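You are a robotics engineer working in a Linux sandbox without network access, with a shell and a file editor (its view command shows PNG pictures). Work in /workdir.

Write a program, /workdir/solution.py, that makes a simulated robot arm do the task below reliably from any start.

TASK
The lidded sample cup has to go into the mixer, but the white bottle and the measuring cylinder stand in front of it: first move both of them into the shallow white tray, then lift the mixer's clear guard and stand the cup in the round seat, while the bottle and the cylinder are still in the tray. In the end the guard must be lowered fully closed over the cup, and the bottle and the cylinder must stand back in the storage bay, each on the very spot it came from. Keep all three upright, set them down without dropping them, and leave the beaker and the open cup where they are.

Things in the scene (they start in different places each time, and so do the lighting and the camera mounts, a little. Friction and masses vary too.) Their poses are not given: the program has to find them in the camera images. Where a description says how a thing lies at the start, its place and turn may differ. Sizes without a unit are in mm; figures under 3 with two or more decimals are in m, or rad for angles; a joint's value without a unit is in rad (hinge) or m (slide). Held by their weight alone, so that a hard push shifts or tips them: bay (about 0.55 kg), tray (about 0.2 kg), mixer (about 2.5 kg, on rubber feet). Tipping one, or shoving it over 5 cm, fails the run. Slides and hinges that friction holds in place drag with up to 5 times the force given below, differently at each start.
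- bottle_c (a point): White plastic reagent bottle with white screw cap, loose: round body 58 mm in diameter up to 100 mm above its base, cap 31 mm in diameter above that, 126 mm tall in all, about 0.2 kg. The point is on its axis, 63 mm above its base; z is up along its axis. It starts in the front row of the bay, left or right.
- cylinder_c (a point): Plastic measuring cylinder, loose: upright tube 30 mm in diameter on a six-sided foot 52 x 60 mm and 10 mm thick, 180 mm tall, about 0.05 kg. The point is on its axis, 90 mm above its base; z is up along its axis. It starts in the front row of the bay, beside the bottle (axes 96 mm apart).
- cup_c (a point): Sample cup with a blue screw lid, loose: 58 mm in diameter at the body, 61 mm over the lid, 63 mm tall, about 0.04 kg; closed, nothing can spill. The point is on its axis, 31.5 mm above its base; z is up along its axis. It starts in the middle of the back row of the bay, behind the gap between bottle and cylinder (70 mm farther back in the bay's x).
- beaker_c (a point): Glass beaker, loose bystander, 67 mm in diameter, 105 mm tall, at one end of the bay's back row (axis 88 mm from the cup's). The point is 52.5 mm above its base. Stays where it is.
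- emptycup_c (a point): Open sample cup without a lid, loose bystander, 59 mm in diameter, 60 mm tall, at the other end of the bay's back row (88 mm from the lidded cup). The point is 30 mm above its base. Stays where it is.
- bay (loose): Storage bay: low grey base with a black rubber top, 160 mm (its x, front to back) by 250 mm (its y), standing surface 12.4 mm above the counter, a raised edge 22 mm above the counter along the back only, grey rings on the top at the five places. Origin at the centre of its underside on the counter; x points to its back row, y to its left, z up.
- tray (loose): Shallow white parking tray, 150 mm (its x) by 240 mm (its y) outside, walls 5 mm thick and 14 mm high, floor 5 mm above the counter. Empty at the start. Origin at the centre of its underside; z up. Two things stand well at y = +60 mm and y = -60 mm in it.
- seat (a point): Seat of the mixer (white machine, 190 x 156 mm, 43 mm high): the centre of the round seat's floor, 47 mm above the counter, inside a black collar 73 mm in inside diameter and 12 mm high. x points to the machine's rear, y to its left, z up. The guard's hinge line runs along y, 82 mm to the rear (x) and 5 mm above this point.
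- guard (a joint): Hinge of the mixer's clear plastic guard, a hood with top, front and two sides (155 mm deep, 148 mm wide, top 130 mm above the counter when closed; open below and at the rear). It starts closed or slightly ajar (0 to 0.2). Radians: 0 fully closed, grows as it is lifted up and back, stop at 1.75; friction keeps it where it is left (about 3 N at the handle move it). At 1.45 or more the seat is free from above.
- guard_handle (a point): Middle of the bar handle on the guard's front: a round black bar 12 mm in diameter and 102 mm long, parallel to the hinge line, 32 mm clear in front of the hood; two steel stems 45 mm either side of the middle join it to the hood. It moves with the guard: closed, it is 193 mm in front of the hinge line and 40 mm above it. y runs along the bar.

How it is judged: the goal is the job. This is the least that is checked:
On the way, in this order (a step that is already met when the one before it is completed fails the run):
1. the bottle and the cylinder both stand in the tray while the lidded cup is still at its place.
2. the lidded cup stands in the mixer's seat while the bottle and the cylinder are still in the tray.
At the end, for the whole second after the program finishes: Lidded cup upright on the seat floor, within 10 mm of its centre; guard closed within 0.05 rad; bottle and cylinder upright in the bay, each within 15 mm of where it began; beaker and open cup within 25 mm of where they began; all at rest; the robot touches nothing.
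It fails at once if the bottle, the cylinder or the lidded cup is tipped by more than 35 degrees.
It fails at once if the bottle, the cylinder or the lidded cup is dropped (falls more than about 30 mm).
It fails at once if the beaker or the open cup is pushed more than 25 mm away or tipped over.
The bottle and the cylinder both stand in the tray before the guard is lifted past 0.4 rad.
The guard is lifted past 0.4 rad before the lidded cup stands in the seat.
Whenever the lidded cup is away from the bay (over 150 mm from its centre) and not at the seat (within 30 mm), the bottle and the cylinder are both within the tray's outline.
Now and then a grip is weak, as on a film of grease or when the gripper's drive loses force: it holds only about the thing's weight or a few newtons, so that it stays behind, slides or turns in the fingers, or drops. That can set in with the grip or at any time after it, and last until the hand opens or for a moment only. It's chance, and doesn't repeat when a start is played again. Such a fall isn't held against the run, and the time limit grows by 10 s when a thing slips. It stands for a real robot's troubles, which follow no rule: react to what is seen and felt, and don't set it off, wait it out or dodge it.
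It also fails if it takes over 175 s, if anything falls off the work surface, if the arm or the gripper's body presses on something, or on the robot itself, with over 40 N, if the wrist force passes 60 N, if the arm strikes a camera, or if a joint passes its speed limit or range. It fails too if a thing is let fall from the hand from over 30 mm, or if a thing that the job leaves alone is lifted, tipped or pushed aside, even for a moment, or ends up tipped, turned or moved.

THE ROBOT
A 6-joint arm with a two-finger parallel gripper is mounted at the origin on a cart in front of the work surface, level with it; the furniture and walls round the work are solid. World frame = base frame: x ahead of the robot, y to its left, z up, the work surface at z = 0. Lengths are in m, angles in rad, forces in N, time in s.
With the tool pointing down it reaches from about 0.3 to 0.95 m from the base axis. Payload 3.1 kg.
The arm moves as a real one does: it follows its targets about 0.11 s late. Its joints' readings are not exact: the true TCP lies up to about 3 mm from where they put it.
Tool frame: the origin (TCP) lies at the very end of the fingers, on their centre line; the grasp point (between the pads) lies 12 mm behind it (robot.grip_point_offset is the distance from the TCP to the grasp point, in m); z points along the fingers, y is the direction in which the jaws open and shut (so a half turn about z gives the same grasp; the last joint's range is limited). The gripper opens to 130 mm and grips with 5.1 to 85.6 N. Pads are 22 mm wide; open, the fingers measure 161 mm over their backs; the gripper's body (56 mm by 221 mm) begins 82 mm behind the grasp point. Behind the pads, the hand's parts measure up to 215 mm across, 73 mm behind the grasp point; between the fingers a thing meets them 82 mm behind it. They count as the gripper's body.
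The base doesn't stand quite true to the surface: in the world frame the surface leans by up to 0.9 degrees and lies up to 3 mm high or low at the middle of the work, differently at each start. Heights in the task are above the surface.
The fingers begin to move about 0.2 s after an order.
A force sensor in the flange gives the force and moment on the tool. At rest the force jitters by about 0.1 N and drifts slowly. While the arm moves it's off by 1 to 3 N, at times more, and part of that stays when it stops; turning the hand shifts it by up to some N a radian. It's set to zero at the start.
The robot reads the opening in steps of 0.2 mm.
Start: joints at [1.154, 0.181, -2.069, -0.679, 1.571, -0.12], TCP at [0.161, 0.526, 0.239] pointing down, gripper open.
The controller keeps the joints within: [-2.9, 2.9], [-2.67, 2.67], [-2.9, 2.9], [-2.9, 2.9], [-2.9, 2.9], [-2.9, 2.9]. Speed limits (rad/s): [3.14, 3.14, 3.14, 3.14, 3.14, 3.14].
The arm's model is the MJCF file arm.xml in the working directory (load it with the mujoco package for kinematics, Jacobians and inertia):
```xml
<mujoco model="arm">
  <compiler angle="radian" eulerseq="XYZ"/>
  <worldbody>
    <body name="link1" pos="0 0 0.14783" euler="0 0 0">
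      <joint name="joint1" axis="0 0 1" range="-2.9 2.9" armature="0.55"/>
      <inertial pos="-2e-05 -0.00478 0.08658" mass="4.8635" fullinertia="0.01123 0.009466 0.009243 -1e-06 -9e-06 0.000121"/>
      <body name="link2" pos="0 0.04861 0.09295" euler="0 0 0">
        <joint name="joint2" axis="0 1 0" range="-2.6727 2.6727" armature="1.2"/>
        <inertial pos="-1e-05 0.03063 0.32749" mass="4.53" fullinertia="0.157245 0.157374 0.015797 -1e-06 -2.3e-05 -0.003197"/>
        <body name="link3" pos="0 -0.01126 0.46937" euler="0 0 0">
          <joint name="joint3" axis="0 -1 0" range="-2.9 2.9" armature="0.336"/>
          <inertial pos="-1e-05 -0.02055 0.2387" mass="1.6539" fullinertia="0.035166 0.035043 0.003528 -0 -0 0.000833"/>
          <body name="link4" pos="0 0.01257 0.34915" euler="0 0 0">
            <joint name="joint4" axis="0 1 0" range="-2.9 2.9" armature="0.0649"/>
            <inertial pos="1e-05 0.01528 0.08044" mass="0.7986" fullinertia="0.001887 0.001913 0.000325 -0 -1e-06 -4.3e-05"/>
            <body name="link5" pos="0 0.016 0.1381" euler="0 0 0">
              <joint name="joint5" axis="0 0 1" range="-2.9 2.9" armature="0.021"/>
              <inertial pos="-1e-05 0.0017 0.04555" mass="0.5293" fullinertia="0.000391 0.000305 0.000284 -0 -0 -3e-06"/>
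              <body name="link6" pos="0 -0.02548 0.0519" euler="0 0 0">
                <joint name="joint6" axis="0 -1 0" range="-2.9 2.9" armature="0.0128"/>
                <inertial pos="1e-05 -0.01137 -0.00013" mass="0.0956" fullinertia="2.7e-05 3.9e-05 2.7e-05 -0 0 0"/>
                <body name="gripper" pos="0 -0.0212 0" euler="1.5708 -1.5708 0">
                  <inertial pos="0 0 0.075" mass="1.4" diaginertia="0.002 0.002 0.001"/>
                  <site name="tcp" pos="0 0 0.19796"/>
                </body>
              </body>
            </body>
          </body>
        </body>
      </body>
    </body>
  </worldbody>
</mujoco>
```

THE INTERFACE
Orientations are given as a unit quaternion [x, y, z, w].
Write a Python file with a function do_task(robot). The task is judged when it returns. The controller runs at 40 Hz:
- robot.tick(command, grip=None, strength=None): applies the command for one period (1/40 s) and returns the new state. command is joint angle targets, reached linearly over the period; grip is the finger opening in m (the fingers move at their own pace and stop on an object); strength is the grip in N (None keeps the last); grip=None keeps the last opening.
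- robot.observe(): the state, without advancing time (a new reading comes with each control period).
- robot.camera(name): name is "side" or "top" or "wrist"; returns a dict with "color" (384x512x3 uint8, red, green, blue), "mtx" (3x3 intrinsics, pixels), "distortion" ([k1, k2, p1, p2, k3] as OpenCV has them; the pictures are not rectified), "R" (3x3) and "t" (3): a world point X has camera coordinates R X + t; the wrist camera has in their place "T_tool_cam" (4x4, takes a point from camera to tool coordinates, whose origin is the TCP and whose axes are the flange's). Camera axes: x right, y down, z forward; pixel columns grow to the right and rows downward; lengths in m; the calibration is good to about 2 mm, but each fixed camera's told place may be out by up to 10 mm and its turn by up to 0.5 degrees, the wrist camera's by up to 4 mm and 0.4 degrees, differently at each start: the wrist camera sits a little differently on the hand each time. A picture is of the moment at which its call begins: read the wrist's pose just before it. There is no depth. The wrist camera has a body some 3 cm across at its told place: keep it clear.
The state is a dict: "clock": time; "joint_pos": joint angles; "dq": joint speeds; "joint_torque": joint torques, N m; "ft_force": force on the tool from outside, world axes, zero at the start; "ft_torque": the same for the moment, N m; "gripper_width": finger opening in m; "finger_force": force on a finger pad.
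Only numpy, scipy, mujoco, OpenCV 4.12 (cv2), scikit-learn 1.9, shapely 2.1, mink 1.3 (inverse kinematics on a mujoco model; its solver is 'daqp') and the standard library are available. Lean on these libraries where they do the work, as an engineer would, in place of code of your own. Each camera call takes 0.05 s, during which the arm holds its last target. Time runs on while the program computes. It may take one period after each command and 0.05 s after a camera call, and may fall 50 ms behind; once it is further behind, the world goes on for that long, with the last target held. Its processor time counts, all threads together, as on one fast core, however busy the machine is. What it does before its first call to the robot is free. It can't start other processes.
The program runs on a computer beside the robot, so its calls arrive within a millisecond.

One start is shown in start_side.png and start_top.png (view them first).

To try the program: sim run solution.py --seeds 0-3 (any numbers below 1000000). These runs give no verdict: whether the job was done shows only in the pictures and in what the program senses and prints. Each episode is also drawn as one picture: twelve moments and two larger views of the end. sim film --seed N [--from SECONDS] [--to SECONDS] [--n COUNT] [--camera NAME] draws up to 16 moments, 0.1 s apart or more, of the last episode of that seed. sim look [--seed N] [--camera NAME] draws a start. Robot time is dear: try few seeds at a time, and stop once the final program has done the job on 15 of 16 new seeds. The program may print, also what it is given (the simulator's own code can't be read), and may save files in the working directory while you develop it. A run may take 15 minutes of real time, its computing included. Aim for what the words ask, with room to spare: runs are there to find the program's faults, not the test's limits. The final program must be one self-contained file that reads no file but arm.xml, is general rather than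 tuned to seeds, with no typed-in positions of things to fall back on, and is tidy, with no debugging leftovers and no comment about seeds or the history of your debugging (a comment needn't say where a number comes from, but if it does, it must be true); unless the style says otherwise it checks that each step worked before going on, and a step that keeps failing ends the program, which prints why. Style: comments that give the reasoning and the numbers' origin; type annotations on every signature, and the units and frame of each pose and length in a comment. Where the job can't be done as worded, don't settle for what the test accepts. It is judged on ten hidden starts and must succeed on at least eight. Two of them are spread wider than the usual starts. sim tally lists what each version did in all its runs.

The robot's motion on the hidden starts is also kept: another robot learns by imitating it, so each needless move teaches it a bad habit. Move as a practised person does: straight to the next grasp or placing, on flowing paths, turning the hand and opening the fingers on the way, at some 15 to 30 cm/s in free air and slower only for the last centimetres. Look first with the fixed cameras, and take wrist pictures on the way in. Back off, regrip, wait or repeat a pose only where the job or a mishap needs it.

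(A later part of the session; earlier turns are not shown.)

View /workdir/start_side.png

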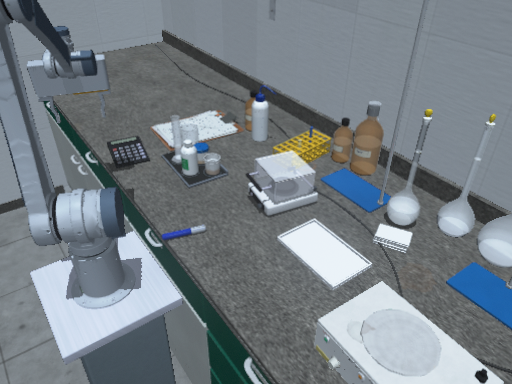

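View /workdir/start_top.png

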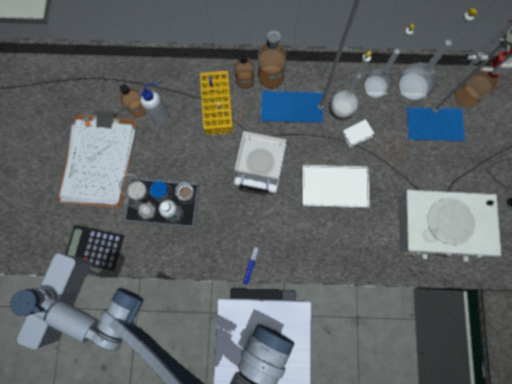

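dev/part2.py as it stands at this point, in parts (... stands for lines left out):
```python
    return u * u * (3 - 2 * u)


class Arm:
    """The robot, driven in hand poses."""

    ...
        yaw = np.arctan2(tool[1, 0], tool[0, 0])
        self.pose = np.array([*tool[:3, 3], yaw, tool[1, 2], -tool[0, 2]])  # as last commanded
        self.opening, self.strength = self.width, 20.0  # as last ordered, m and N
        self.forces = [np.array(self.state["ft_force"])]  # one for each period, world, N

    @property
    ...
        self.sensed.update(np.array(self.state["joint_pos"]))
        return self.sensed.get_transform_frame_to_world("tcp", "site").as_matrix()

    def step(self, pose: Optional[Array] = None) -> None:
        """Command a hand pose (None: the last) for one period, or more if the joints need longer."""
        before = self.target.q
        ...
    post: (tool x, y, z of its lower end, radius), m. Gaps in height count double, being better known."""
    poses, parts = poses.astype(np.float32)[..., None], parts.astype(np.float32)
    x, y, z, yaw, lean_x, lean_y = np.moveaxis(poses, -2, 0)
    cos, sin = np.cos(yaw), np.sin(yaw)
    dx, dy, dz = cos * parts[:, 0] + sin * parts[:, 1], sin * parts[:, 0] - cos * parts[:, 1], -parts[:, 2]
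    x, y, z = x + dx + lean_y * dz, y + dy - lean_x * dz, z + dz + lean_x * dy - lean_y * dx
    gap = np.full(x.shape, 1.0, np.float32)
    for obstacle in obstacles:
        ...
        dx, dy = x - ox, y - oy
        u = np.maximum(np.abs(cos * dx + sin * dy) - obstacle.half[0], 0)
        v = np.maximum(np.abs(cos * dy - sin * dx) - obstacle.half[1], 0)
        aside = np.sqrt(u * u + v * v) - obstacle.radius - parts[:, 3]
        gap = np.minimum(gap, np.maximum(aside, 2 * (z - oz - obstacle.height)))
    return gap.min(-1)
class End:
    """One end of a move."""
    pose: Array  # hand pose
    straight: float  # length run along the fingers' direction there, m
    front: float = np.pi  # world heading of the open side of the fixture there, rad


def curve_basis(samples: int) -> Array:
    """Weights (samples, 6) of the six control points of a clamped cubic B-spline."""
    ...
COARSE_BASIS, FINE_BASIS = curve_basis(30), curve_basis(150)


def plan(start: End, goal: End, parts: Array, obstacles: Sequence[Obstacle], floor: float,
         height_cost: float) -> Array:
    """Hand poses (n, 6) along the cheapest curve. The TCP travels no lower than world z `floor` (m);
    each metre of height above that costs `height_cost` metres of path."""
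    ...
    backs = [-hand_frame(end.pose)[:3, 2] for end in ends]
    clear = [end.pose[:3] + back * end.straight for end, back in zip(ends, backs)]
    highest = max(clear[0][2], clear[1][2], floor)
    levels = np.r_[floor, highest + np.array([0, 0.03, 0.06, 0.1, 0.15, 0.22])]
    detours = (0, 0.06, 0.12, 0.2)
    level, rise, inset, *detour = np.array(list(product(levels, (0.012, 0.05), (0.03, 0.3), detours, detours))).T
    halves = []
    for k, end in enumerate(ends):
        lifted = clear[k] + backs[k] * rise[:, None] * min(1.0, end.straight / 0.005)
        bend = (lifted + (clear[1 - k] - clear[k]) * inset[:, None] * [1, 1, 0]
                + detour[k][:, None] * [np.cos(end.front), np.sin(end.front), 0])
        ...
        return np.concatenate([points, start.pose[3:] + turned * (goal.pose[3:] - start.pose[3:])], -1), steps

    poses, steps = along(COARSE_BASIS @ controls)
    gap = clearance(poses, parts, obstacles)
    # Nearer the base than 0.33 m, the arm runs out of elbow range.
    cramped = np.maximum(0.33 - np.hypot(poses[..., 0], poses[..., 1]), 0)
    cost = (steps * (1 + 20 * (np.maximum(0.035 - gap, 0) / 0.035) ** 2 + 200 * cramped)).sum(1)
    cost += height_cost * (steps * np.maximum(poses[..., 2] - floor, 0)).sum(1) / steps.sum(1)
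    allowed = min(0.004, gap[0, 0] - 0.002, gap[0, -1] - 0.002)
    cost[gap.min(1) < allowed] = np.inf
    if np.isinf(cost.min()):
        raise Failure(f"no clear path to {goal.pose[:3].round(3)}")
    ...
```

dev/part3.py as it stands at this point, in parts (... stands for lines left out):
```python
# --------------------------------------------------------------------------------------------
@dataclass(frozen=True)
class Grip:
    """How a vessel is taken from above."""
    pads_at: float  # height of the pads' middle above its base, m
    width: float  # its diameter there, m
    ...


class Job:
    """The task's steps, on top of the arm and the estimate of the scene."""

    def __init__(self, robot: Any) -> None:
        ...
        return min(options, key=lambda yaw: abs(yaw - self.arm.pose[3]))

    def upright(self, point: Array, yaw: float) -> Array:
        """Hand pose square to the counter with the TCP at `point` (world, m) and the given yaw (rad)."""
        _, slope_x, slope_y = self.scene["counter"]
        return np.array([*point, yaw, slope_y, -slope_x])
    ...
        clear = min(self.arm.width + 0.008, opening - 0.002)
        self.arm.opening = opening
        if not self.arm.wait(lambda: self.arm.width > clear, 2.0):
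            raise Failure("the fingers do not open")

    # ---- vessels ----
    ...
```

```bash
cd /workdir; python - <<'E'
s=open('dev/part1.py').read()
def rep(a,b):
    global s
    assert s.count(a)==1,(s.count(a),a); s=s.replace(a,b)
rep("from dataclasses import dataclass, field","from dataclasses import dataclass")
rep('''    """A step that cannot be completed; the text says why."""
''','''    """A step that cannot be completed; the text says why."""


class Mishap(Exception):
    """Something went wrong that looking again and repeating the step may mend."""
''')
rep('''VESSELS = ("cylinder", "bottle", "cup")
''','''VESSELS = ("cylinder", "bottle", "cup")
TOPS = {"cylinder": "rim", "bottle": "cap", "cup": "lid"}  # the shape of each that shows best from above
''')
rep('''    hides: bool = True  # whether outlines behind it are lost
''','''    hides: bool = True  # whether outlines behind it are lost
    lowest: float = -1.0  # body z below which its outline is not to be trusted, m
''')
rep('''(0.0, 0.0775)), "bright", 0.2, False),''','''(0.0, 0.0775)), "bright", 0.2, False, 0.04),''')
rep('''        "cylinder": [0.0] * 4,  # standing: world x, y, height of its base above the counter, 0;
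        "bottle": [0.0] * 4,  # held: tool x, y of its axis, the pads' height on it, turn about tool y
        "cup": [0.0] * 4,''','''        "cylinder": [0.0] * 3,  # standing: world x, y, and height of its base above the counter;
        "bottle": [0.0] * 3,  # held: x, y, z of its base in the tool frame
        "cup": [0.0] * 3,''')
rep("np.ix_(slot[:3], bay)","np.ix_(slot, bay)")
rep('''self["bay"][3], 0]
        self.loosen(vessel, [0.002, 0.002, 1e-4, 1e-6])''','''self["bay"][3]]
        self.loosen(vessel, [0.002, 0.002, 0.0003])''')
rep("rigid((0, np.pi + own[3], 0), (*own[:2], -GRIP_POINT)) @ rigid(shift=(0, 0, -own[2]))","rigid((0, np.pi, 0), own)")
rep("GRIP_POINT = 0.012  # the middle of the pads lies this far behind the TCP, m\n","")
rep("self.on_counter(*own[:3], state)","self.on_counter(*own, state)")
rep('''            if shape.look and shape.body in bodies:''','''            # A held vessel may hang a little askew, which matters least at its top, near the pads.
            if shape.look and shape.body in bodies and (shape.body != self.held or shape.name in TOPS.values()):''')
rep("keep &= ~picture.behind_hand(seen)","keep &= ~picture.behind_hand(seen) & (points[:, 2] > shape.lowest)")
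rep('''        """Indices of the state that move a body in the picture."""
        names = [picture.camera, body]
        if body != self.held:
''','''        """Indices of the state that a body's outline tells about. A held vessel tells nothing
        about the camera, for it may have shifted in the fingers."""
        names = [body]
        if body != self.held:
            names += [picture.camera]
''')
rep('''            names += [picture.camera]
            names += ["counter"] + [''','''            names += [picture.camera, "counter"] + [''')
rep('''        gain = self.cov[:, free] @ np.linalg.inv(self.cov[np.ix_(free, free)])
        size = np.abs(offsets).max(0) / 2
        score = np.zeros(len(offsets))
''','''        sureness = np.linalg.inv(self.cov[np.ix_(free, free)])
        gain, size = self.cov[:, free] @ sureness, np.abs(offsets).max(0) / 2
        score = -0.5 * (offsets @ sureness * offsets).sum(1)
''')
rep('''        return sum(c[0] for c in counts) / max(sum(c[1] for c in counts), 20)''','''        return sum(c[0] for c in counts) / max(sum(c[1] for c in counts), 16)''')
rep('''    def share(self''','''    @property
    def in_view(self) -> int:
        """Number of outline points in view."""
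        return sum(count[1] for count in self.matched.values())

    def share(self''')
rep('''        scene.loosen(name, [0.003, 0.003, 0.015, 0])''','''        scene.loosen(name, [0.004, 0.004, 0.015, 0])''')
open('dev/part1.py','w').write(s)

s=open('dev/part2.py').read()
rep('''class Arm:''','''def elbow_room(poses: Array) -> Array:
    """How much nearer (m) the fourth joint could come to the shoulder at hand poses (..., 6).
    Lengths are from arm.xml; at 0.165 m between the two, the elbow is at the end of its range."""
    x, y, z, _, lean_x, lean_y = np.moveaxis(poses, -1, 0)
    x, y = x + 0.2447 * lean_y, y - 0.2447 * lean_x  # where the fifth joint's axis meets the sixth's
    z = z + 0.2447 * np.cos(np.hypot(lean_x, lean_y))
    out = np.sqrt(np.maximum(x * x + y * y - 0.066 ** 2, 1e-4))
    pitch = (lean_x * y - lean_y * x) / np.hypot(x, y)
    return np.hypot(np.maximum(out - 0.19 * np.cos(pitch), 0), z - 0.19 * np.sin(pitch) - 0.2408) - 0.165


def wrist_turn(yaw: Array, at: Array) -> Array:
    """Size of the last joint's angle (rad) with the hand down at world `at` (m) with this yaw (rad)."""
    return np.abs(yaw - np.arctan2(at[1], at[0]) + np.arcsin(0.066 / np.hypot(at[0], at[1])))


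class Arm:''')
rep('''    cos, sin = np.cos(yaw), np.sin(yaw)
    dx, dy, dz = cos * parts[:, 0] + sin * parts[:, 1], sin * parts[:, 0] - cos * parts[:, 1], -parts[:, 2]
''','''    part_x, part_y, part_z, part_radius = np.moveaxis(parts, -1, 0)
    cos, sin = np.cos(yaw), np.sin(yaw)
    dx, dy, dz = cos * part_x + sin * part_y, sin * part_x - cos * part_y, -part_z
''')
rep("- obstacle.radius - parts[:, 3]","- obstacle.radius - part_radius")
rep('''    straight: float  # length run along the fingers' direction there, m
    front: float = np.pi  # world heading of the open side of the fixture there, rad
''','''    straight: float  # length run along the fingers' direction there, m
    front: float  # world heading of the open side of the fixture there, rad
    parts: Array  # the hand's shape there, as `clearance` takes it
''')
rep("def plan(start: End, goal: End, parts: Array, obstacles: Sequence[Obstacle], floor: float,\n         height_cost: float)","def plan(start: End, goal: End, obstacles: Sequence[Obstacle], floor: float, height_cost: float)")
rep(" * min(1.0, end.straight / 0.005)"," * (end.straight > 0)")
rep('''    gap = clearance(poses, parts, obstacles)
    # Nearer the base than 0.33 m, the arm runs out of elbow range.
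    cramped = np.maximum(0.33 - np.hypot(poses[..., 0], poses[..., 1]), 0)
    cost = (steps * (1 + 20 * (np.maximum(0.035 - gap, 0) / 0.035) ** 2 + 200 * cramped)).sum(1)
''','''    early = np.linspace(0, 1, len(COARSE_BASIS))[:, None, None] < 0.4
    gap, room = clearance(poses, np.where(early, start.parts, goal.parts), obstacles), elbow_room(poses)
    # Passing within 35 mm of a thing, or 20 mm of the elbow's limit, is worth a detour.
    cost = (steps * (1 + 20 * np.maximum(1 - gap / 0.035, 0) ** 2 + 5 * np.maximum(1 - room / 0.02, 0) ** 2)).sum(1)
''')
rep("cost[gap.min(1) < allowed] = np.inf","cost[(gap.min(1) < allowed) | (room.min(1) < 0)] = np.inf")
rep("    allowed = min(0.004, gap[0, 0] - 0.002, gap[0, -1] - 0.002)","    allowed = min(0.004, gap[0, 0] - 0.002, gap[0, -1] - 0.002)  # the ends may be tighter than 4 mm")
rep("levels = np.r_[floor, highest + np.array([0, 0.03, 0.06, 0.1, 0.15, 0.22])]","levels = np.r_[floor, highest + np.array([0, 0.02, 0.05, 0.08, 0.12, 0.17, 0.24])]")
open('dev/part2.py','w').write(s)
E
cat > dev/part3.py <<'E'


# --------------------------------------------------------------------------------------------
# The job
# --------------------------------------------------------------------------------------------
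@dataclass(frozen=True)
class Grip:
    """How a vessel is taken from above."""
    height: float  # of the vessel, m
    radius: float  # its greatest, m
    broad_to: float  # height up to which it is that broad, m
    overlap: float  # how far the fingertips come down past its top, m
    width: float  # between the pads when they hold it, m
    opening: float  # of the fingers, going in and out, m
    strength: float  # N


# The pads lie fully on the vessel, and no deeper: one that slips then comes free of the fingers
# before it reaches the counter, instead of being dragged over. The grips hold ten times the weight
# and more, yet would slide before the wrist's 60 N if a vessel were pressed down.
GRIPS = {
    "cylinder": Grip(0.180, 0.030, 0.010, 0.025, 0.030, 0.058, 15.0),
    "bottle": Grip(0.126, 0.029, 0.100, 0.021, 0.031, 0.054, 20.0),
    "cup": Grip(0.063, 0.031, 0.063, 0.025, 0.058, 0.086, 15.0),
}
CARRY_HEIGHT = 0.042  # a carried base above the counter: clears the tray's wall even after a slide, m
PRESS = 0.008  # how far below the expected touch the hand may go feeling for it, m
BAR_DEPTH = 0.015  # of the handle behind the fingertips: it rolls towards them as the guard turns, m
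BAR_WIDTH, BAR_OPENING = 0.012, 0.034  # the rear finger must fit the 32 mm gap to the hood, m
BAR_STRENGTH, BAR_SPEED = 25.0, 0.17  # holds the hinge's worst drag of 15 N; N and m/s
GUARD_OPEN = 1.62  # between 1.45 (seat free) and the stop at 1.75, rad
ATTEMPTS = 4

Event = tuple[float, Callable[[], Any]]  # what to do when this much of a move is left, m


class Job:
    """The task's steps, on top of the arm and the estimate of the scene."""

    def __init__(self, robot: Any) -> None:
        self.arm, self.scene = Arm(robot), Scene()
        survey(self.scene, Picture(robot.camera("top")))
        self.unseen = set(FIXTURES)  # fixtures that the wrist camera has not yet measured
        self.origins: dict[str, Array] = {}  # where each vessel was first taken from, bay frame, m
        self.exit = 0.0  # how far the hand must back out straight from where it is, m
        self.front = np.pi  # world heading of the open side of the fixture the hand is at, rad

    # ---- what is where ----

    def support(self, at: Array) -> tuple[Optional[str], float]:
        """The fixture under world point `at` (None: bare counter) and its standing height, m."""
        for fixture, half, height in (("bay", (0.08, 0.125), BAY_TOP), ("tray", (0.075, 0.12), TRAY_FLOOR),
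                                      ("mixer", (0.1, 0.078), SEAT_FLOOR)):
            local = apply(np.linalg.inv(self.scene.pose(fixture)), np.array([at[0], at[1], 0]))
            if (np.abs(local[:2]) < half).all():
                return fixture, height + self.scene[fixture][3]
        return None, 0.0

    def heading(self, fixture: Optional[str]) -> float:
        """World heading of a fixture's x axis (None: the counter's), rad."""
        return self.scene[fixture][2] if fixture else 0.0

    def obstacles(self, without: Optional[str] = None) -> list[Obstacle]:
        """Everything that the hand or its load must clear, but for the vessel named."""
        scene = self.scene
        bay, mixer = scene.pose("bay"), scene.pose("mixer")
        found = [Obstacle(bay, (0.08, 0.125), 0, BAY_TOP),
                 Obstacle(scene.pose("tray"), (0.075, 0.12), 0, 0.014),
                 Obstacle(mixer @ rigid(shift=(-0.005, 0, 0)), (0.1, 0.078), 0, 0.043),
                 Obstacle(mixer, (0, 0), 0.043, SEAT_FLOOR + 0.012)]
        # Either end of the back row may hold the beaker (105 mm tall, with a lip and a spout).
        found += [Obstacle(bay @ rigid(shift=(BACK_ROW, y, 0)), (0, 0), 0.038, BAY_TOP + 0.105)
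                  for y in (-BACK_Y, BACK_Y)]
        for shape in SHAPES:
            if shape.body == "guard":
                corners = apply(rigid((0, scene["guard"][0], 0), HINGE), shape.vertices)
                low, high = corners.min(0), corners.max(0)
                found.append(Obstacle(mixer @ rigid(shift=((low[0] + high[0]) / 2, 0, 0)),
                                      ((high[0] - low[0]) / 2, high[1]), 0, high[2]))
        for vessel, grip in GRIPS.items():
            if vessel not in (scene.held, without):
                found += [Obstacle(scene.pose(vessel), (0, 0), grip.width / 2, grip.height),
                          Obstacle(scene.pose(vessel), (0, 0), grip.radius, grip.broad_to)]
        return found

    def parts(self, opening: float, load: Optional[str] = None) -> Array:
        """Fingers at `opening` (m), camera, gripper body and the held `load`, as `clearance` takes them."""
        finger = opening / 2 + 0.007
        parts = [(0, -finger, 0, 0.011), (0, finger, 0, 0.011), (0.069, 0.02, -0.16, 0.025)]
        parts += [(0, y, -0.085, 0.033) for y in np.linspace(-0.085, 0.085, 5)]
        if load:
            parts.append((0, 0, self.scene[load][2] + 0.008, GRIPS[load].radius))  # with room to slide
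        return np.array(parts)

    # ---- looking ----

    def look(self, picture: Optional[Picture] = None) -> set[str]:
        """Refine all that a wrist picture shows. Returns the names of the shapes found where expected."""
        scene, picture = self.scene, picture or self.arm.picture()
        groups = {"bay": ["bay"], "tray": ["tray"], "mixer": ["mixer", "guard"]}
        for vessel in VESSELS:
            if vessel != scene.held:
                groups.setdefault(self.support(scene[vessel])[0] or vessel, []).append(vessel)
        found = set()
        for name, bodies in groups.items():
            if np.linalg.norm(scene[name][:2] - picture.tool[:2, 3]) > 0.3:
                continue
            start = None
            if name in self.unseen:
                free = scene.slot[name][:2]
                reach = min(3.5 * np.sqrt(scene.cov[free, free].max()), 0.04)
                start = scene.search(picture, bodies, free, grid((reach, 0.002), (reach, 0.002)))
            fit = scene.fit(picture, bodies, start)
            # A stretch of one edge could be matched anywhere, so a first sighting needs more.
            if fit.share() > 0.55 and (name not in self.unseen or fit.in_view >= 40):
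                scene.accept(fit)
                self.unseen.discard(name)
                found |= {shape for shape in fit.matched if fit.share(shape) > 0.45}
        return found

    def glances(self, path: Array, until: float) -> list[Event]:
        """A look at each fixture not yet measured, where the path shows the most of it, if that is
        while more than `until` (m) of the path is left."""
        left = np.r_[np.cumsum(np.linalg.norm(np.diff(path[::-1, :3], axis=0), axis=1))[::-1], 0]
        stations = np.flatnonzero(left > until)[::-6]
        events = []
        for fixture in sorted(self.unseen) if len(stations) else ():
            points = apply(self.scene.pose(fixture), box(np.linspace(-0.09, 0.09, 5), np.linspace(-0.1, 0.1, 5), (0.06,)))
            rays = np.array([apply(np.linalg.inv(hand_frame(path[k])), points) for k in stations]) - [0.069, 0.02, -0.178]
            x, y = rays[..., 0] / rays[..., 2], rays[..., 1] / rays[..., 2]
            shown = ((-0.42 < x) & (x < 0.26) & (np.abs(y) < 0.68)).mean(1)  # the view clear of the hand
            if shown.max() >= 0.6:
                events.append((left[stations[shown.argmax()]], self.look))
        return events

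    def check_hold(self, picture: Picture) -> None:
        """Measure how far down the held vessel has slid, if its top is no longer where it was."""
        scene, vessel = self.scene, self.scene.held
        scene.reset(vessel, scene[vessel], [0.0005, 0.0005, 0.001])
        if scene.fit(picture, [vessel], windows=(3, 2)).share() > 0.7:
            return
        scene.loosen(vessel, [0.001, 0, 0.015])
        slides = np.arange(-0.004, GRIPS[vessel].overlap, 0.001)[:, None]
        fit = scene.fit(picture, [vessel], scene.search(picture, [vessel], scene.slot[vessel][2:], slides))
        if fit.share() > 0.6:
            print(f"the {vessel} has slid {1000 * (fit.state[scene.slot[vessel]] - scene[vessel])[2]:.0f} mm in the fingers")
            scene.accept(fit)

    def seek(self, body: str, guesses: Sequence[Array], sigma: Sequence[float], offsets: Array) -> bool:
        """Search a wrist picture for a body that has moved, within `offsets` of each guess at its
        state, which is good to `sigma` (all as laid out in Scene.PRIOR). Returns whether it was found."""
        scene, picture = self.scene, self.arm.picture()
        telling = TOPS.get(body, "bar")
        fits = []
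        for guess in guesses:
            scene.reset(body, guess, sigma)
            free = scene.slot[body][:offsets.shape[1]]
            fits.append(scene.fit(picture, [body], scene.search(picture, [body], free, offsets)))
        best = max(fits, key=lambda fit: fit.share(telling) * sum(count[0] for count in fit.matched.values()))
        scene.accept(best)
        return best.share(telling) > 0.6

    # ---- moving ----

    def route(self, goal: Array, straight: float, fixture: Optional[str], opening: float) -> Array:
        """Hand poses from here to hand pose `goal` at a fixture, the last `straight` m along the
        fingers, which are to have `opening` (m) by then."""
        scene, arm, load = self.scene, self.arm, self.scene.held
        floor = scene.on_counter(*(goal[:2] + arm.pose[:2]) / 2, 0)[2, 3]
        floor += CARRY_HEIGHT + scene[load][2] if load else 0.08
        start = End(arm.pose, self.exit, self.front, self.parts(max(arm.opening, arm.width), load))
        self.front = self.heading(fixture) + np.pi
        return plan(start, End(goal, straight, self.front, self.parts(opening, load)), self.obstacles(),
                    floor, 4.0 if load else 0.0)

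    def follow(self, path: Array, speed: float, goal: Optional[Callable[[], Array]] = None,
               events: Sequence[Event] = (), creep: float = 0.0,
               stop: Callable[[float], bool] = lambda left: False) -> bool:
        """Run along hand poses at up to `speed` (m/s), the last `creep` m slowly. After each event
        the path bends over to the latest `goal`. Returns whether `stop`, which is told the distance
        left (m), ended it early."""
        arm = self.arm
        poses, left = timed(path, speed, creep)
        aim, events = path[-1], sorted(events, key=lambda event: -event[0])
        for k in range(len(poses)):
            arm.step(poses[k])
            if stop(left[k]):
                return True
            if np.linalg.norm(arm.push(), axis=1).min() > 15:
                arm.step(np.r_[arm.tool()[:3, 3], arm.pose[3:]])
                raise Mishap("the hand has bumped into something")
            if events and left[k] <= events[0][0]:
                events.pop(0)[1]()
                if goal is not None:
                    change, aim = goal() - aim, goal()
                    periods = np.clip(0.5 * (len(poses) - k), 1, 20)
                    poses[k:] += smoothstep(np.arange(len(poses) - k) / periods)[:, None] * change
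        return False

    def reach_for(self, goal: Callable[[], Array], straight: float, fixture: Optional[str],
                  opening: float, telling: str) -> None:
        """Take the empty hand to hand pose `goal`, setting the fingers to `opening` (m) on the way.
        The shape `telling` must be seen where expected before the last `straight` m."""
        if fixture in self.unseen:
            straight += 0.035  # room to correct the top camera's error of up to 25 mm
        path = self.route(goal(), straight, fixture, opening)
        length = np.linalg.norm(np.diff(path[:, :3], axis=0), axis=1).sum()

        def set_fingers() -> None:
            self.arm.opening = opening

        def confirm() -> None:
            if telling not in self.look():
                raise Mishap(f"the {telling} is not seen where it was expected")

        events = [(length - self.exit - 0.015, set_fingers), (straight + 0.008, confirm)]
        events += self.glances(path, straight + 0.05)
        self.exit = 0.02
        self.follow(path, FREE_SPEED, goal, events)

    def back_out(self, distance: float) -> None:
        """Draw the hand back along its fingers by `distance`, m."""
        pose = self.arm.pose
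        self.follow(np.linspace(pose, pose - np.r_[hand_frame(pose)[:3, 2] * distance, 0, 0, 0], 10), FREE_SPEED)
        self.exit = 0.0

    def upright(self, point: Array, yaw: float) -> Array:
        """Hand pose square to the counter with the TCP at `point` (world, m) and the given yaw (rad)."""
        _, slope_x, slope_y = self.scene["counter"]
        return np.array([*point, yaw, slope_y, -slope_x])

    def choose_yaw(self, point: Array, jaws: float, vessel: str) -> float:
        """The hand's yaw (rad) for a vessel with the TCP at `point` (world, m): jaws along world
        heading `jaws` (rad), or turned from it as far as neighbours or the last joint's range demand."""
        turns = np.radians(np.arange(-360, 360, 15))
        yaws = jaws + np.pi / 2 + turns
        poses = np.array([self.upright(point, yaw) for yaw in yaws])
        gap = clearance(poses, self.parts(GRIPS[vessel].opening), self.obstacles(without=vessel))
        cost = np.abs(np.sin(turns)) + 0.2 * np.abs(yaws - self.arm.pose[3]) + 150 * np.maximum(0.012 - gap, 0)
        return yaws[np.where(wrist_turn(yaws, point) < 2.75, cost, np.inf).argmin()]

    def close(self, what: str, width: float, strength: float) -> None:
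        """Close the fingers with `strength` (N) on a thing `width` (m) wide."""
        arm = self.arm
        arm.opening, arm.strength = 0.0, strength
        firm = arm.wait(lambda: arm.state["finger_force"] > 0.7 * strength, 1.0)
        arm.step()
        if abs(arm.width - width) > 0.005:
            raise Mishap(f"the fingers have missed the {what}")
        if not firm:
            raise Mishap(f"the grip on the {what} is weak")

    def release(self, opening: float) -> None:
        """Open the fingers to `opening` (m), and wait until they are most of the way there."""
        self.arm.opening = opening
        if not self.arm.wait(lambda: self.arm.width > opening - 0.012, 2.0):
            raise Failure("the fingers do not open")

    # ---- the vessels ----

    def pick(self, vessel: str) -> None:
        """Go to a standing vessel and grip it by its top."""
        scene, arm, grip = self.scene, self.arm, GRIPS[vessel]
        fixture = self.support(scene[vessel])[0]
        tips = np.array([0, 0, grip.height - grip.overlap])  # vessel frame, m
        # Jaws front to back keep the fingers and the gripper's long body out of the rows.
        yaw = self.choose_yaw(apply(scene.pose(vessel), tips), self.heading(fixture), vessel)
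        self.reach_for(lambda: self.upright(apply(scene.pose(vessel), tips), yaw),
                       grip.overlap + 0.012, fixture, grip.opening, TOPS[vessel])
        self.exit = grip.overlap  # one that stays behind is then free before the hand moves aside
        base = scene.pose(vessel)[:3, 3]
        self.origins.setdefault(vessel, apply(np.linalg.inv(scene.pose("bay")), base))
        self.close(vessel, grip.width, grip.strength)
        picture = arm.picture()
        x, _, z = apply(np.linalg.inv(picture.tool), base)
        scene.held = vessel
        scene.reset(vessel, [x, 0, z], [0.002, 0.002, 0.0005])
        fit = scene.fit(picture, [vessel])
        if fit.share() > 0.6:
            scene.accept(fit)

    def let_go(self, base: Array) -> None:
        """Open the fingers, and expect the vessel that was held to stand near world point `base` (m)."""
        scene, vessel = self.scene, self.scene.held
        self.exit = GRIPS[vessel].overlap - 0.008
        scene.held = None
        scene.reset(vessel, [*base[:2], self.support(base)[1]], [0.003, 0.003, 0.001])
        self.release(GRIPS[vessel].opening)

    def put(self, fixture: str, spot: Array) -> None:
        """Carry the held vessel to `spot` (fixture frame, m), feel for the surface and let go."""
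        scene, arm, vessel = self.scene, self.arm, self.scene.held
        grip = GRIPS[vessel]
        # At the seat the jaws lie across the mixer, or the gripper's body would strike the guard.
        jaws = self.heading(fixture) + (np.pi / 2 if fixture == "mixer" else 0)
        yaw = self.choose_yaw(apply(scene.pose(fixture), spot + [0, 0, scene[vessel][2]]), jaws, vessel)

        def goal() -> Array:
            pose = self.upright(apply(scene.pose(fixture), spot), yaw)
            pose[:3] -= hand_frame(pose)[:3, :3] @ [scene[vessel][0], 0, scene[vessel][2] - PRESS]
            return pose

        def check() -> None:
            picture = arm.picture()
            self.check_hold(picture)
            self.look(picture)

        def landed(left: float) -> bool:
            if arm.width < grip.width - 0.006:
                self.let_go(arm.tool()[:3, 3])
                raise Mishap(f"the {vessel} has slipped out of the fingers")
            # Higher up the hand still slows down, and the sensor is less to be trusted.
            lift = arm.push()[:, 2]
            return left < PRESS + 0.025 and (lift.min() > (2.5 if left < PRESS + 0.003 else 5) or lift[-1] > 9)

        straight = PRESS + (0.026 if fixture == "mixer" else 0.014)  # past the collar, or the wall
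        path = self.route(goal(), straight, fixture, grip.width)
        self.exit = 0.015
        events = self.glances(path, 0.13) + [(straight + 0.05, check)]
        self.follow(path, CARRY_SPEED, goal, events, PRESS + 0.001, landed)
        # The command runs ahead of the arm: take back what would only press harder.
        arm.step(np.r_[arm.pose[:2], arm.tool()[2, 3] + 0.0005, arm.pose[3:]])
        early = arm.tool()[2, 3] - goal()[2] - PRESS
        self.let_go(apply(arm.tool(), scene[vessel] * [1, 0, 1]))
        if early > 0.007:
            raise Mishap(f"the {vessel} has touched down {1000 * early:.0f} mm early")
        if TOPS[vessel] not in self.look():
            raise Mishap(f"the {vessel} does not stand where it was let go")

    def find_again(self, vessel: str) -> None:
        """After a mishap: rise to where the camera sees the vessel's surroundings, and find it."""
        scene, arm, grip = self.scene, self.arm, GRIPS[vessel]
        self.release(max(grip.opening, arm.opening))
        near = scene[vessel].copy()
        view = self.upright(apply(scene.pose(vessel), np.array([0, 0, grip.height + 0.08])), arm.pose[3])
        view[:2] -= 0.025 * hand_frame(view)[:2, 0]  # towards the clear middle of the picture
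        self.follow(self.route(view, 0.0, self.support(near)[0], grip.opening), FREE_SPEED)
        self.exit = 0.0
        places = near[:2] + grid((0.04, 0.04), (0.04, 0.04))
        guesses = [np.r_[place, self.support(place)[1]] for place in places]
        for _ in range(3):  # it may still be rocking
            if self.seek(vessel, guesses, [0.02, 0.02, 0.008], grid((0.026, 0.0013), (0.026, 0.0013))):
                return
            arm.wait(lambda: False, 0.3)
        raise Failure(f"the {vessel} is not to be seen standing; it may have fallen over")

    def transfer(self, vessel: str, fixture: str, spot: Array, tolerance: float) -> None:
        """Make a vessel stand within `tolerance` (m) of `spot` (fixture frame, m)."""
        scene = self.scene
        for _ in range(ATTEMPTS):
            try:
                if scene.held is None:
                    self.pick(vessel)
                self.put(fixture, spot)
            except Mishap as mishap:
                print(mishap)
                if scene.held:
                    continue
                self.find_again(vessel)
            off = apply(np.linalg.inv(scene.pose(fixture)), scene.pose(vessel)[:3, 3]) - spot
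            if np.hypot(off[0], off[1]) < tolerance and abs(off[2]) < 0.006:
                return
        raise Failure(f"the {vessel} could not be stood in the {fixture} in {ATTEMPTS} attempts")

    # ---- the guard ----

    def at_handle(self, angle: float, yaw: float, lean: float, stretch: float = 0.0) -> Array:
        """Hand pose that holds the handle at a guard angle (rad), `stretch` (m) outside its circle.
        The hand leans `lean` (rad) away from the closed hood, and turns part of the way with it."""
        guard = self.scene.pose("mixer") @ rigid((0, angle, 0), HINGE)
        pose = self.upright(apply(guard, HANDLE * (1 + stretch / np.linalg.norm(HANDLE))), yaw)
        pose[4:] += guard[:2, 1] * np.interp(angle, (0, GUARD_OPEN), (-lean, 0.15))
        pose[:3] += hand_frame(pose)[:3, 2] * BAR_DEPTH
        return pose

    def turn_guard(self, to: float) -> bool:
        """Take the handle, lead it to angle `to` (rad) and let go. Closing (to 0) goes on until the
        stop is felt; returns whether it was."""
        scene, arm = self.scene, self.arm
        closed = self.at_handle(0.0, 0.0, 0.0)
        yaw = min(self.heading("mixer") + np.array([1, -1]) * np.pi / 2,
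                  key=lambda y: abs(y - arm.pose[3]) + 10 * (wrist_turn(y, closed) > 2.75))
        lean = next((l for l in (0.25, 0.2, 0.15, 0.1, 0.05) if elbow_room(self.at_handle(0.0, yaw, l)) > 0.02), 0.0)
        self.reach_for(lambda: self.at_handle(scene["guard"][0], yaw, lean), 0.035, "mixer", BAR_OPENING, "bar")
        self.close("handle", BAR_WIDTH, BAR_STRENGTH)
        unloaded = np.median(arm.forces[-8:-3], 0)  # from just before the pads met the bar
        radius = np.linalg.norm(HANDLE)
        arc = np.zeros((2, 6))
        arc[:, 0] = radius * np.array([scene["guard"][0], to if to else -0.07])
        stretch, stopped = 0.0, False
        for angle in timed(arc, BAR_SPEED, 0.0 if to else 0.07 * radius)[0][:, 0] / radius:
            arm.step(self.at_handle(angle, yaw, lean, stretch))
            scene.reset("guard", [max(angle, 0)], [0.03])
            force = arm.forces[-1] - unloaded
            if abs(arm.width - BAR_WIDTH) > 0.006:
                raise Mishap("the handle has slipped out of the fingers")
            if np.linalg.norm(force) > 35:
                raise Mishap("the guard resists too much")
            # Give way along the radius, so as not to drag the mixer; 3 N is the sensor's error.
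            pull = force @ scene.pose("guard")[:3, :3] @ HANDLE / radius
            stretch += PERIOD * 0.002 * (pull - np.clip(pull, -3, 3))
            if not to and angle < 0.04 and arm.push()[:, 2].min() > 4:
                arm.step(self.at_handle(angle + 0.012, yaw, lean, stretch))  # take back the lag
                stopped = True
                break
        self.release(BAR_OPENING)
        scene.loosen("mixer", [0.001, 0.001, 0.005, 0])
        if "bar" not in self.look():
            raise Mishap("the guard is not where it was led")
        return stopped

    def set_guard(self, to: float) -> None:
        """Open the guard to angle `to` (rad), or close it fully (0)."""
        scene = self.scene
        for _ in range(ATTEMPTS):
            stopped = False
            try:
                stopped = self.turn_guard(to)
            except Mishap as mishap:
                print(mishap)
                self.release(BAR_OPENING)
                self.back_out(0.06)
                guesses = np.clip(scene["guard"] + grid((0.45, 0.15)), 0, 1.75)
                if not self.seek("guard", guesses, [0.1], grid((0.1, 0.005))):
                    raise Failure("the guard's handle is not to be seen") from mishap
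            angle = scene["guard"][0]
            if angle > 1.53 if to else angle < (0.035 if stopped else 0.015):
                return
            print(f"the guard stands at {angle:.2f} rad")
        raise Failure(f"the guard could not be {'opened' if to else 'closed'} in {ATTEMPTS} attempts")

    def run(self) -> None:
        """The whole job."""
        # The tall cylinder leaves first, for the tray's far place, and returns last: the bottle
        # then never has to pass it.
        far = np.sign(self.scene["tray"][1] - self.scene["bay"][1])
        self.transfer("cylinder", "tray", np.array([0, far * TRAY_Y, TRAY_FLOOR]), 0.02)
        self.transfer("bottle", "tray", np.array([0, -far * TRAY_Y, TRAY_FLOOR]), 0.02)
        self.set_guard(GUARD_OPEN)
        self.transfer("cup", "mixer", np.array([0, 0, SEAT_FLOOR]), 0.008)
        self.set_guard(0.0)
        for vessel in ("bottle", "cylinder"):
            self.transfer(vessel, "bay", self.origins[vessel], 0.006)
        self.back_out(0.07)


def do_task(robot: Any) -> None:
    """Do the job, or print why it had to be given up."""
    try:
        Job(robot).run()
        print("done")
    except (Failure, Mishap) as reason:
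        print(f"given up: {reason}")
E
python - <<'E'
s=open('/workdir/dev/part2.py').read()
s=s.replace('''    def step(self''','''    def push(self) -> Array:
        """The last two periods' force on the tool (2, 3; world, N) over that of the moment before.
        Only such changes mean anything: the sensor's zero wanders as the hand moves and turns."""
        return self.forces[-2:] - np.median(self.forces[-14:-4], 0)

    def step(self''').replace('''[np.array(self.state["ft_force"])]  # one''','''[np.array(self.state["ft_force"])] * 14  # one''')
open('/workdir/dev/part2.py','w').write(s)
s=open('/workdir/dev/part1.py').read()
s=s.replace('''def survey(scene: Scene, picture: Picture) -> int:
    """Start the estimate from the top picture. Returns the bottle's side of the bay (+1: left)."""''','''def survey(scene: Scene, picture: Picture) -> None:
    """Start the estimate from the top picture."""''').replace("    stock_bay(scene, side)\n    return side\n","    stock_bay(scene, side)\n")
open('/workdir/dev/part1.py','w').write(s)
E
sh dev/build.sh
for s in $(seq 24 79); do f=$(sim look --seed $s --camera top | awk '{print $2}'); mv $f looks/top_$s.png; done
cat > dev/t2.py <<'E'
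import sys;sys.path[:0]=['dev','.']
import solution as S,pickle,numpy as np,cv2,glob
from viz import *
np.set_printoptions(precision=3,suppress=True,linewidth=220)
c=dict(pickle.load(open(sorted(glob.glob('data/start*'))[0],'rb'))['top'])
ims=[];N=len(glob.glob('looks/*'))
fb,fr=S.find_bay,S.find_bright_rectangle;sc_=[]
S.find_bay=lambda *a:(sc_.append(fb(*a)),sc_[-1])[1];S.find_bright_rectangle=lambda *a:(sc_.append(fr(*a)),sc_[-1])[1]
for s in range(N):
    c['color']=cv2.imread(f'looks/top_{s}.png')[...,::-1].copy();p=S.Picture(c);sc=S.Scene();sc_.clear()
    try: S.survey(sc,p)
    except S.Failure as e: print(s,e,sc_);continue
    v=sc.view(p,'bay',sc.mean);l,r=(S.sample(p.grey,p.pixels(S.apply(v,S.rings((0.01, 0.115), (0.02, 0.11), at=(S.FRONT_ROW,k*S.FRONT_Y))))).mean() for k in (1,-1))
    print(s,np.array([x[0] for x in sc_]),'ratio %.2f'%(max(l,r)/min(l,r)),sc['bay'][:3],sc['tray'][:3],sc['mixer'][:3],sc['guard'],[round(sc.fit(p,b,None,(1.5,)).share(),2) for b in (('bay','cup'),('tray',),('mixer','guard'))])
    im=overlay(S,sc,p,('bay','cup','tray','mixer','guard','bottle'))[220:520,220:860].copy();cv2.putText(im,str(s),(5,20),0,.6,(0,255,255),2);ims.append(im)
for k in range(0,len(ims),21): cv2.imwrite(f'm{k//21}.png',mont(ims[k:k+21],3))
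E
python dev/t2.py
```

```text
0 [0.219 1.033 0.924] ratio 1.56 [ 0.438 -0.215 -0.462] [0.48  0.339 0.085] [ 0.569  0.016 -0.203] [0.105] [0.84, 1.0, 0.83]
1 [0.293 0.965 0.798] ratio 1.73 [ 0.52   0.4   -0.006] [ 0.566 -0.227 -0.026] [0.643 0.015 0.026] [0.1] [0.93, 0.97, 0.85]
2 [0.186 0.927 0.728] ratio 1.63 [ 0.595  0.053 -0.191] [ 0.443  0.353 -0.158] [ 0.507 -0.297 -0.111] [0.117] [0.69, 1.0, 0.76]
3 [0.162 1.029 0.813] ratio 1.75 [0.451 0.332 0.039] [ 0.498 -0.292 -0.131] [ 0.558 -0.007  0.022] [0.029] [0.85, 1.0, 0.82]
4 [0.335 0.844 0.597] ratio 1.73 [ 0.517 -0.048  0.136] [ 0.401  0.313 -0.068] [ 0.43  -0.328  0.055] [0.062] [1.0, 1.0, 0.83]
5 [0.13  0.804 0.454] ratio 2.03 [ 0.417 -0.278 -0.327] [ 0.542 -0.014 -0.155] [ 0.483  0.335 -0.077] [0.059] [0.78, 1.0, 0.85]
6 [0.132 0.774 0.418] ratio 1.82 [ 0.465 -0.219 -0.335] [ 0.568  0.103 -0.095] [0.479 0.353 0.115] [0.091] [0.78, 1.0, 0.81]
7 [0.273 0.936 0.625] ratio 2.11 [ 0.536 -0.199  0.133] [0.427 0.345 0.137] [ 0.635  0.083 -0.073] [0.106] [0.89, 0.94, 0.75]
8 [0.171 0.854 0.549] ratio 1.84 [ 0.574 -0.009  0.068] [ 0.499 -0.296  0.04 ] [ 0.488  0.389 -0.01 ] [0.033] [0.74, 1.0, 0.86]
9 [0.234 0.907 0.653] ratio 1.69 [ 0.445 -0.28   0.267] [0.567 0.259 0.08 ] [ 0.618  0.007 -0.254] [0.036] [0.9, 1.0, 0.74]
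10 [0.13  0.958 0.745] ratio 1.71 [ 0.511 -0.263 -0.023] [0.415 0.286 0.251] [0.635 0.007 0.05 ] [0.056] [0.8, 1.0, 0.77]
11 [0.216 0.896 0.676] ratio 1.56 [ 0.58  -0.002 -0.4  ] [ 0.454 -0.277 -0.173] [ 0.536  0.345 -0.014] [0.107] [0.83, 0.98, 0.82]
12 [0.249 0.981 0.733] ratio 1.62 [ 0.444 -0.211  0.217] [ 0.42   0.304 -0.177] [ 0.637  0.058 -0.014] [0.034] [0.84, 0.98, 0.85]
13 [0.158 0.982 0.718] ratio 1.53 [ 0.437 -0.264 -0.11 ] [ 0.411  0.328 -0.188] [0.598 0.019 0.127] [0.081] [0.97, 1.0, 0.84]
14 [0.294 1.075 0.846] ratio 1.69 [0.388 0.337 0.405] [ 0.392 -0.197  0.08 ] [ 0.581  0.034 -0.183] [0.086] [0.93, 1.0, 0.88]
15 [0.188 0.735 0.406] ratio 1.71 [ 0.53  -0.001 -0.475] [ 0.45  -0.298 -0.124] [0.43  0.369 0.074] [0.059] [1.0, 1.0, 0.88]
16 [0.209 0.894 0.63 ] ratio 1.81 [ 0.459 -0.258 -0.416] [0.563 0.272 0.106] [ 0.639 -0.036  0.031] [0.035] [0.79, 1.0, 0.72]
17 [0.195 0.867 0.56 ] ratio 1.62 [ 0.584 -0.013 -0.259] [ 0.449 -0.283  0.055] [0.434 0.348 0.049] [0.082] [0.99, 0.98, 0.88]
18 [0.126 0.972 0.695] ratio 1.71 [ 0.639  0.027 -0.065] [ 0.55  -0.257 -0.035] [0.455 0.375 0.038] [0.084] [0.74, 1.0, 0.84]
19 [0.114 1.043 0.736] ratio 1.69 [ 0.521  0.337 -0.558] [ 0.416 -0.203  0.014] [ 0.634 -0.056 -0.032] [0.143] [0.94, 0.97, 0.86]
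20 [0.206 0.671 0.548] ratio 1.46 [0.598 0.    0.374] [ 0.465 -0.276  0.209] [ 0.54   0.378 -0.078] [0.111] [0.92, 1.0, 0.87]
21 [0.186 0.851 0.439] ratio 1.74 [ 0.488 -0.204 -0.262] [ 0.556  0.121 -0.173] [0.479 0.381 0.055] [0.105] [0.84, 0.97, 0.72]
22 [0.164 0.875 0.546] ratio 1.96 [ 0.518 -0.263 -0.172] [0.611 0.014 0.098] [ 0.544  0.312 -0.219] [0.169] [0.73, 1.0, 0.79]
23 [0.252 0.618 0.838] ratio 1.56 [ 0.58   0.159 -0.035] [ 0.403  0.337 -0.045] [ 0.533 -0.236  0.017] [0.09] [0.78, 1.0, 0.81]
24 [0.197 0.691 0.451] ratio 1.72 [0.527 0.068 0.145] [ 0.475  0.382 -0.176] [ 0.458 -0.309 -0.035] [0.028] [0.9, 1.0, 0.84]
25 [0.087 0.66  0.694] ratio 1.75 [ 0.441 -0.292  0.024] [0.505 0.213 0.193] [ 0.63  -0.105  0.243] [0.032] [0.91, 1.0, 0.77]
26 [0.163 0.926 0.435] ratio 1.98 [ 0.615  0.258 -0.272] [ 0.554 -0.259 -0.187] [ 0.633  0.011 -0.114] [0.189] [0.92, 1.0, 0.9]
27 [0.18  0.984 0.502] ratio 1.90 [0.657 0.072 0.017] [ 0.461  0.308 -0.147] [ 0.547 -0.251 -0.176] [0.167] [0.73, 1.0, 0.9]
28 [0.25  0.986 0.686] ratio 1.54 [ 0.416  0.304 -0.065] [ 0.446 -0.169  0.257] [ 0.626 -0.045  0.2  ] [0.019] [0.95, 0.94, 0.7]
29 [0.189 1.062 0.631] ratio 1.52 [ 0.508 -0.027 -0.248] [ 0.47   0.324 -0.074] [ 0.442 -0.342  0.02 ] [0.118] [0.81, 1.0, 0.83]
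30 [0.197 0.974 0.538] ratio 2.02 [ 0.435 -0.284 -0.018] [ 0.556  0.08  -0.181] [0.465 0.407 0.03 ] [0.072] [0.79, 0.98, 0.74]
31 [0.209 0.948 0.634] ratio 1.90 [ 0.503 -0.291  0.383] [ 0.428  0.261 -0.063] [ 0.643 -0.071  0.259] [0.1] [0.86, 0.97, 0.69]
32 [0.206 0.765 0.432] ratio 1.73 [0.483 0.131 0.021] [ 0.451 -0.232  0.131] [ 0.141  0.681 -0.11 ] [0.121] [0.87, 1.0, 0.17]
33 [0.22  0.873 0.863] ratio 1.82 [ 0.36  -0.237 -0.218] [ 0.528  0.354 -0.089] [ 0.598  0.035 -0.281] [0.129] [0.86, 1.0, 0.78]
34 [0.147 0.809 0.458] ratio 1.74 [0.582 0.012 0.169] [ 0.556 -0.274  0.179] [0.511 0.364 0.093] [0.025] [0.95, 1.0, 0.78]
35 [0.127 0.872 0.546] ratio 1.91 [ 0.456 -0.265  0.217] [0.496 0.046 0.185] [ 0.174  0.747 -0.121] [0.088] [0.97, 1.0, 0.1]
36 [0.192 0.819 0.47 ] ratio 2.05 [ 0.501  0.375 -0.31 ] [ 0.541 -0.08   0.097] [ 0.435 -0.311 -0.089] [0.023] [1.0, 1.0, 0.91]
37 [0.185 0.895 0.502] ratio 1.96 [0.593 0.022 0.401] [ 0.442  0.343 -0.168] [ 0.459 -0.243  0.084] [0.044] [0.84, 1.0, 0.86]
38 [0.21  0.867 0.557] ratio 1.78 [ 0.586 -0.016  0.009] [ 0.382 -0.214 -0.108] [ 0.494  0.251 -0.276] [0.036] [0.99, 0.98, 0.94]
39 [0.153 0.928 0.444] ratio 1.85 [0.491 0.258 0.174] [ 0.648 -0.038 -0.098] [ 0.521 -0.29   0.071] [0.105] [0.81, 1.0, 0.84]
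40 [0.154 0.965 0.616] ratio 1.97 [ 0.569  0.262 -0.363] [ 0.604 -0.055 -0.211] [ 0.483 -0.311 -0.305] [0.069] [0.96, 1.0, 0.82]
41 [0.162 0.903 0.76 ] ratio 1.72 [ 0.495 -0.201 -0.03 ] [0.571 0.082 0.028] [0.511 0.355 0.136] [0.027] [0.94, 0.97, 0.85]
42 [0.117 0.825 0.441] ratio 1.71 [ 0.553 -0.032 -0.353] [0.45  0.301 0.032] [ 0.375 -0.285  0.098] [0.096] [0.89, 1.0, 0.86]
43 [0.226 0.932 0.683] ratio 1.71 [0.469 0.305 0.296] [ 0.593  0.019 -0.084] [ 0.502 -0.326  0.163] [0.107] [0.94, 1.0, 0.83]
44 [0.242 0.841 0.746] ratio 1.42 [0.428 0.279 0.137] [ 0.634 -0.023 -0.059] [ 0.463 -0.254 -0.027] [0.056] [0.88, 1.0, 0.88]
45 [0.193 0.782 0.559] ratio 1.67 [ 0.462 -0.234  0.283] [0.428 0.336 0.056] [0.552 0.108 0.156] [0.199] [0.91, 1.0, 0.91]
46 [0.286 0.944 0.642] ratio 1.84 [ 0.584 -0.014 -0.267] [0.549 0.289 0.118] [ 0.497 -0.34   0.001] [0.11] [0.94, 1.0, 0.79]
47 [0.166 0.998 0.556] ratio 2.09 [ 0.558  0.365 -0.103] [ 0.389 -0.24   0.069] [ 0.586 -0.091  0.039] [0.19] [0.83, 1.0, 0.93]
48 [0.169 0.947 0.57 ] ratio 1.88 [0.602 0.135 0.268] [ 0.543 -0.187  0.056] [ 0.152  0.675 -0.152] [0.101] [0.74, 1.0, 0.13]
49 [0.162 0.91  0.533] ratio 1.86 [ 0.513  0.344 -0.086] [0.599 0.006 0.152] [ 0.446 -0.27   0.012] [0.154] [0.97, 1.0, 0.82]
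50 [0.2   0.955 0.946] ratio 1.56 [ 0.502 -0.208  0.218] [ 0.497  0.291 -0.001] [ 0.569  0.057 -0.057] [0.133] [0.79, 0.98, 0.78]
51 [0.244 0.86  0.629] ratio 1.62 [0.532 0.036 0.139] [ 0.462 -0.266  0.167] [0.409 0.349 0.193] [0.15] [0.85, 1.0, 0.86]
52 [0.255 0.991 0.917] ratio 1.56 [0.468 0.375 0.316] [ 0.412 -0.271 -0.142] [0.592 0.017 0.037] [0.082] [0.93, 1.0, 0.9]
53 [0.187 1.052 0.6  ] ratio 1.59 [ 0.553 -0.019 -0.278] [ 0.427 -0.302 -0.083] [ 0.334  0.758 -0.199] [0.127] [0.84, 1.0, 0.16]
54 [0.084 0.801 0.531] ratio 1.59 [ 0.477  0.269 -0.287] [ 0.637  0.057 -0.11 ] [ 0.524 -0.178  0.115] [0.04] [0.86, 1.0, 0.84]
55 [0.256 1.003 0.538] ratio 2.12 [ 0.447 -0.258 -0.191] [0.528 0.078 0.308] [0.393 0.335 0.174] [0.071] [0.89, 1.0, 0.86]
56 [0.216 1.022 0.993] ratio 1.47 [ 0.46  -0.227  0.206] [0.47  0.365 0.034] [0.626 0.007 0.115] [0.046] [0.9, 1.0, 0.82]
57 [0.169 0.979 0.645] ratio 1.60 [ 0.505  0.029 -0.362] [ 0.389 -0.271  0.008] [ 0.427  0.343 -0.077] [0.066] [0.93, 1.0, 0.9]
58 [0.119 0.912 0.558] ratio 1.45 [0.53  0.005 0.001] [ 0.469  0.343 -0.158] [ 0.468 -0.313 -0.1  ] [0.163] [0.92, 1.0, 0.75]
59 [0.166 0.907 0.474] ratio 2.12 [0.35  0.318 0.218] [ 0.472 -0.028  0.31 ] [ 0.452 -0.329  0.195] [0.059] [0.85, 1.0, 0.9]
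60 [0.148 0.812 0.598] ratio 1.53 [0.441 0.223 0.143] [ 0.636 -0.092  0.179] [ 0.412 -0.332 -0.214] [0.03] [0.97, 1.0, 0.88]
61 [0.24  0.913 0.587] ratio 1.61 [ 0.473 -0.214  0.579] [0.628 0.011 0.166] [0.464 0.322 0.021] [0.047] [1.0, 1.0, 0.88]
62 [0.164 0.841 0.536] ratio 1.61 [ 0.419 -0.19  -0.212] [0.62  0.069 0.101] [ 0.58   0.346 -0.237] [0.047] [0.92, 0.98, 0.84]
63 [0.12  0.906 0.611] ratio 1.87 [ 0.547  0.371 -0.15 ] [ 0.636  0.059 -0.103] [ 0.518 -0.207 -0.02 ] [0.134] [0.97, 0.92, 0.77]
64 [0.227 0.811 0.599] ratio 2.18 [ 0.395 -0.301  0.009] [ 0.534  0.355 -0.045] [ 0.571  0.106 -0.066] [0.088] [0.89, 1.0, 0.86]
65 [0.164 0.893 0.645] ratio 1.71 [ 0.47  -0.225  0.337] [ 0.636  0.022 -0.184] [ 0.507  0.284 -0.193] [0.111] [0.85, 1.0, 0.84]
66 [0.167 0.805 0.423] ratio 1.50 [0.443 0.209 0.204] [ 0.629 -0.101 -0.027] [ 0.509 -0.34  -0.005] [0.107] [0.78, 0.97, 0.78]
67 [0.158 0.961 0.866] ratio 1.59 [0.473 0.333 0.38 ] [ 0.391 -0.296 -0.076] [ 0.595 -0.04  -0.21 ] [0.079] [0.67, 1.0, 0.83]
68 [0.125 0.785 0.543] ratio 1.60 [0.512 0.373 0.082] [ 0.6    0.094 -0.031] [ 0.511 -0.288  0.071] [0.168] [0.83, 0.98, 0.75]
69 [0.104 0.965 0.541] ratio 1.74 [ 0.621 -0.015  0.151] [ 0.515  0.347 -0.027] [ 0.423 -0.289  0.088] [0.089] [0.85, 0.98, 0.84]
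70 [0.081 0.941 0.612] ratio 1.74 [0.516 0.299 0.352] [ 0.633  0.002 -0.1  ] [ 0.484 -0.259  0.039] [0.037] [0.98, 1.0, 0.91]
71 [0.042 0.736 0.454] ratio 1.06 [ 0.888  0.451 -0.501] [ 0.482 -0.261 -0.192] [ 0.307  0.738 -0.224] [0.107] [0.39, 0.97, 0.11]
72 [0.108 0.855 0.689] ratio 1.61 [ 0.614 -0.014 -0.069] [ 0.446  0.365 -0.19 ] [ 0.488 -0.261 -0.087] [0.04] [0.81, 1.0, 0.89]
73 [0.231 0.956 0.618] ratio 1.93 [ 0.474 -0.236 -0.047] [ 0.626  0.139 -0.069] [ 0.424  0.368 -0.104] [0.138] [0.76, 0.94, 0.81]
74 [0.275 0.821 0.509] ratio 1.52 [ 0.61  -0.092  0.223] [ 0.407 -0.268  0.045] [0.523 0.393 0.14 ] [0.125] [0.98, 1.0, 0.81]
75 [0.197 0.976 0.676] ratio 1.94 [ 0.5   -0.253  0.345] [0.502 0.393 0.25 ] [0.563 0.007 0.203] [0.165] [0.81, 1.0, 0.88]
76 [0.25  0.79  0.563] ratio 1.70 [ 0.447 -0.222 -0.033] [0.62  0.035 0.174] [ 0.566  0.34  -0.182] [0.071] [0.89, 1.0, 0.84]
77 [0.171 1.016 0.536] ratio 1.55 [ 0.556  0.05  -0.349] [ 0.418  0.273 -0.17 ] [ 0.428 -0.299  0.039] [0.144] [0.82, 1.0, 0.82]
78 [0.165 0.889 0.657] ratio 2.00 [0.507 0.34  0.319] [ 0.519 -0.18  -0.084] [ 0.63   0.055 -0.11 ] [0.113] [0.89, 1.0, 0.75]
79 [0.101 0.854 0.437] ratio 1.68 [ 0.493  0.415 -0.351] [ 0.605  0.092 -0.086] [ 0.411 -0.296  0.015] [0.149] [0.96, 1.0, 0.71]
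```

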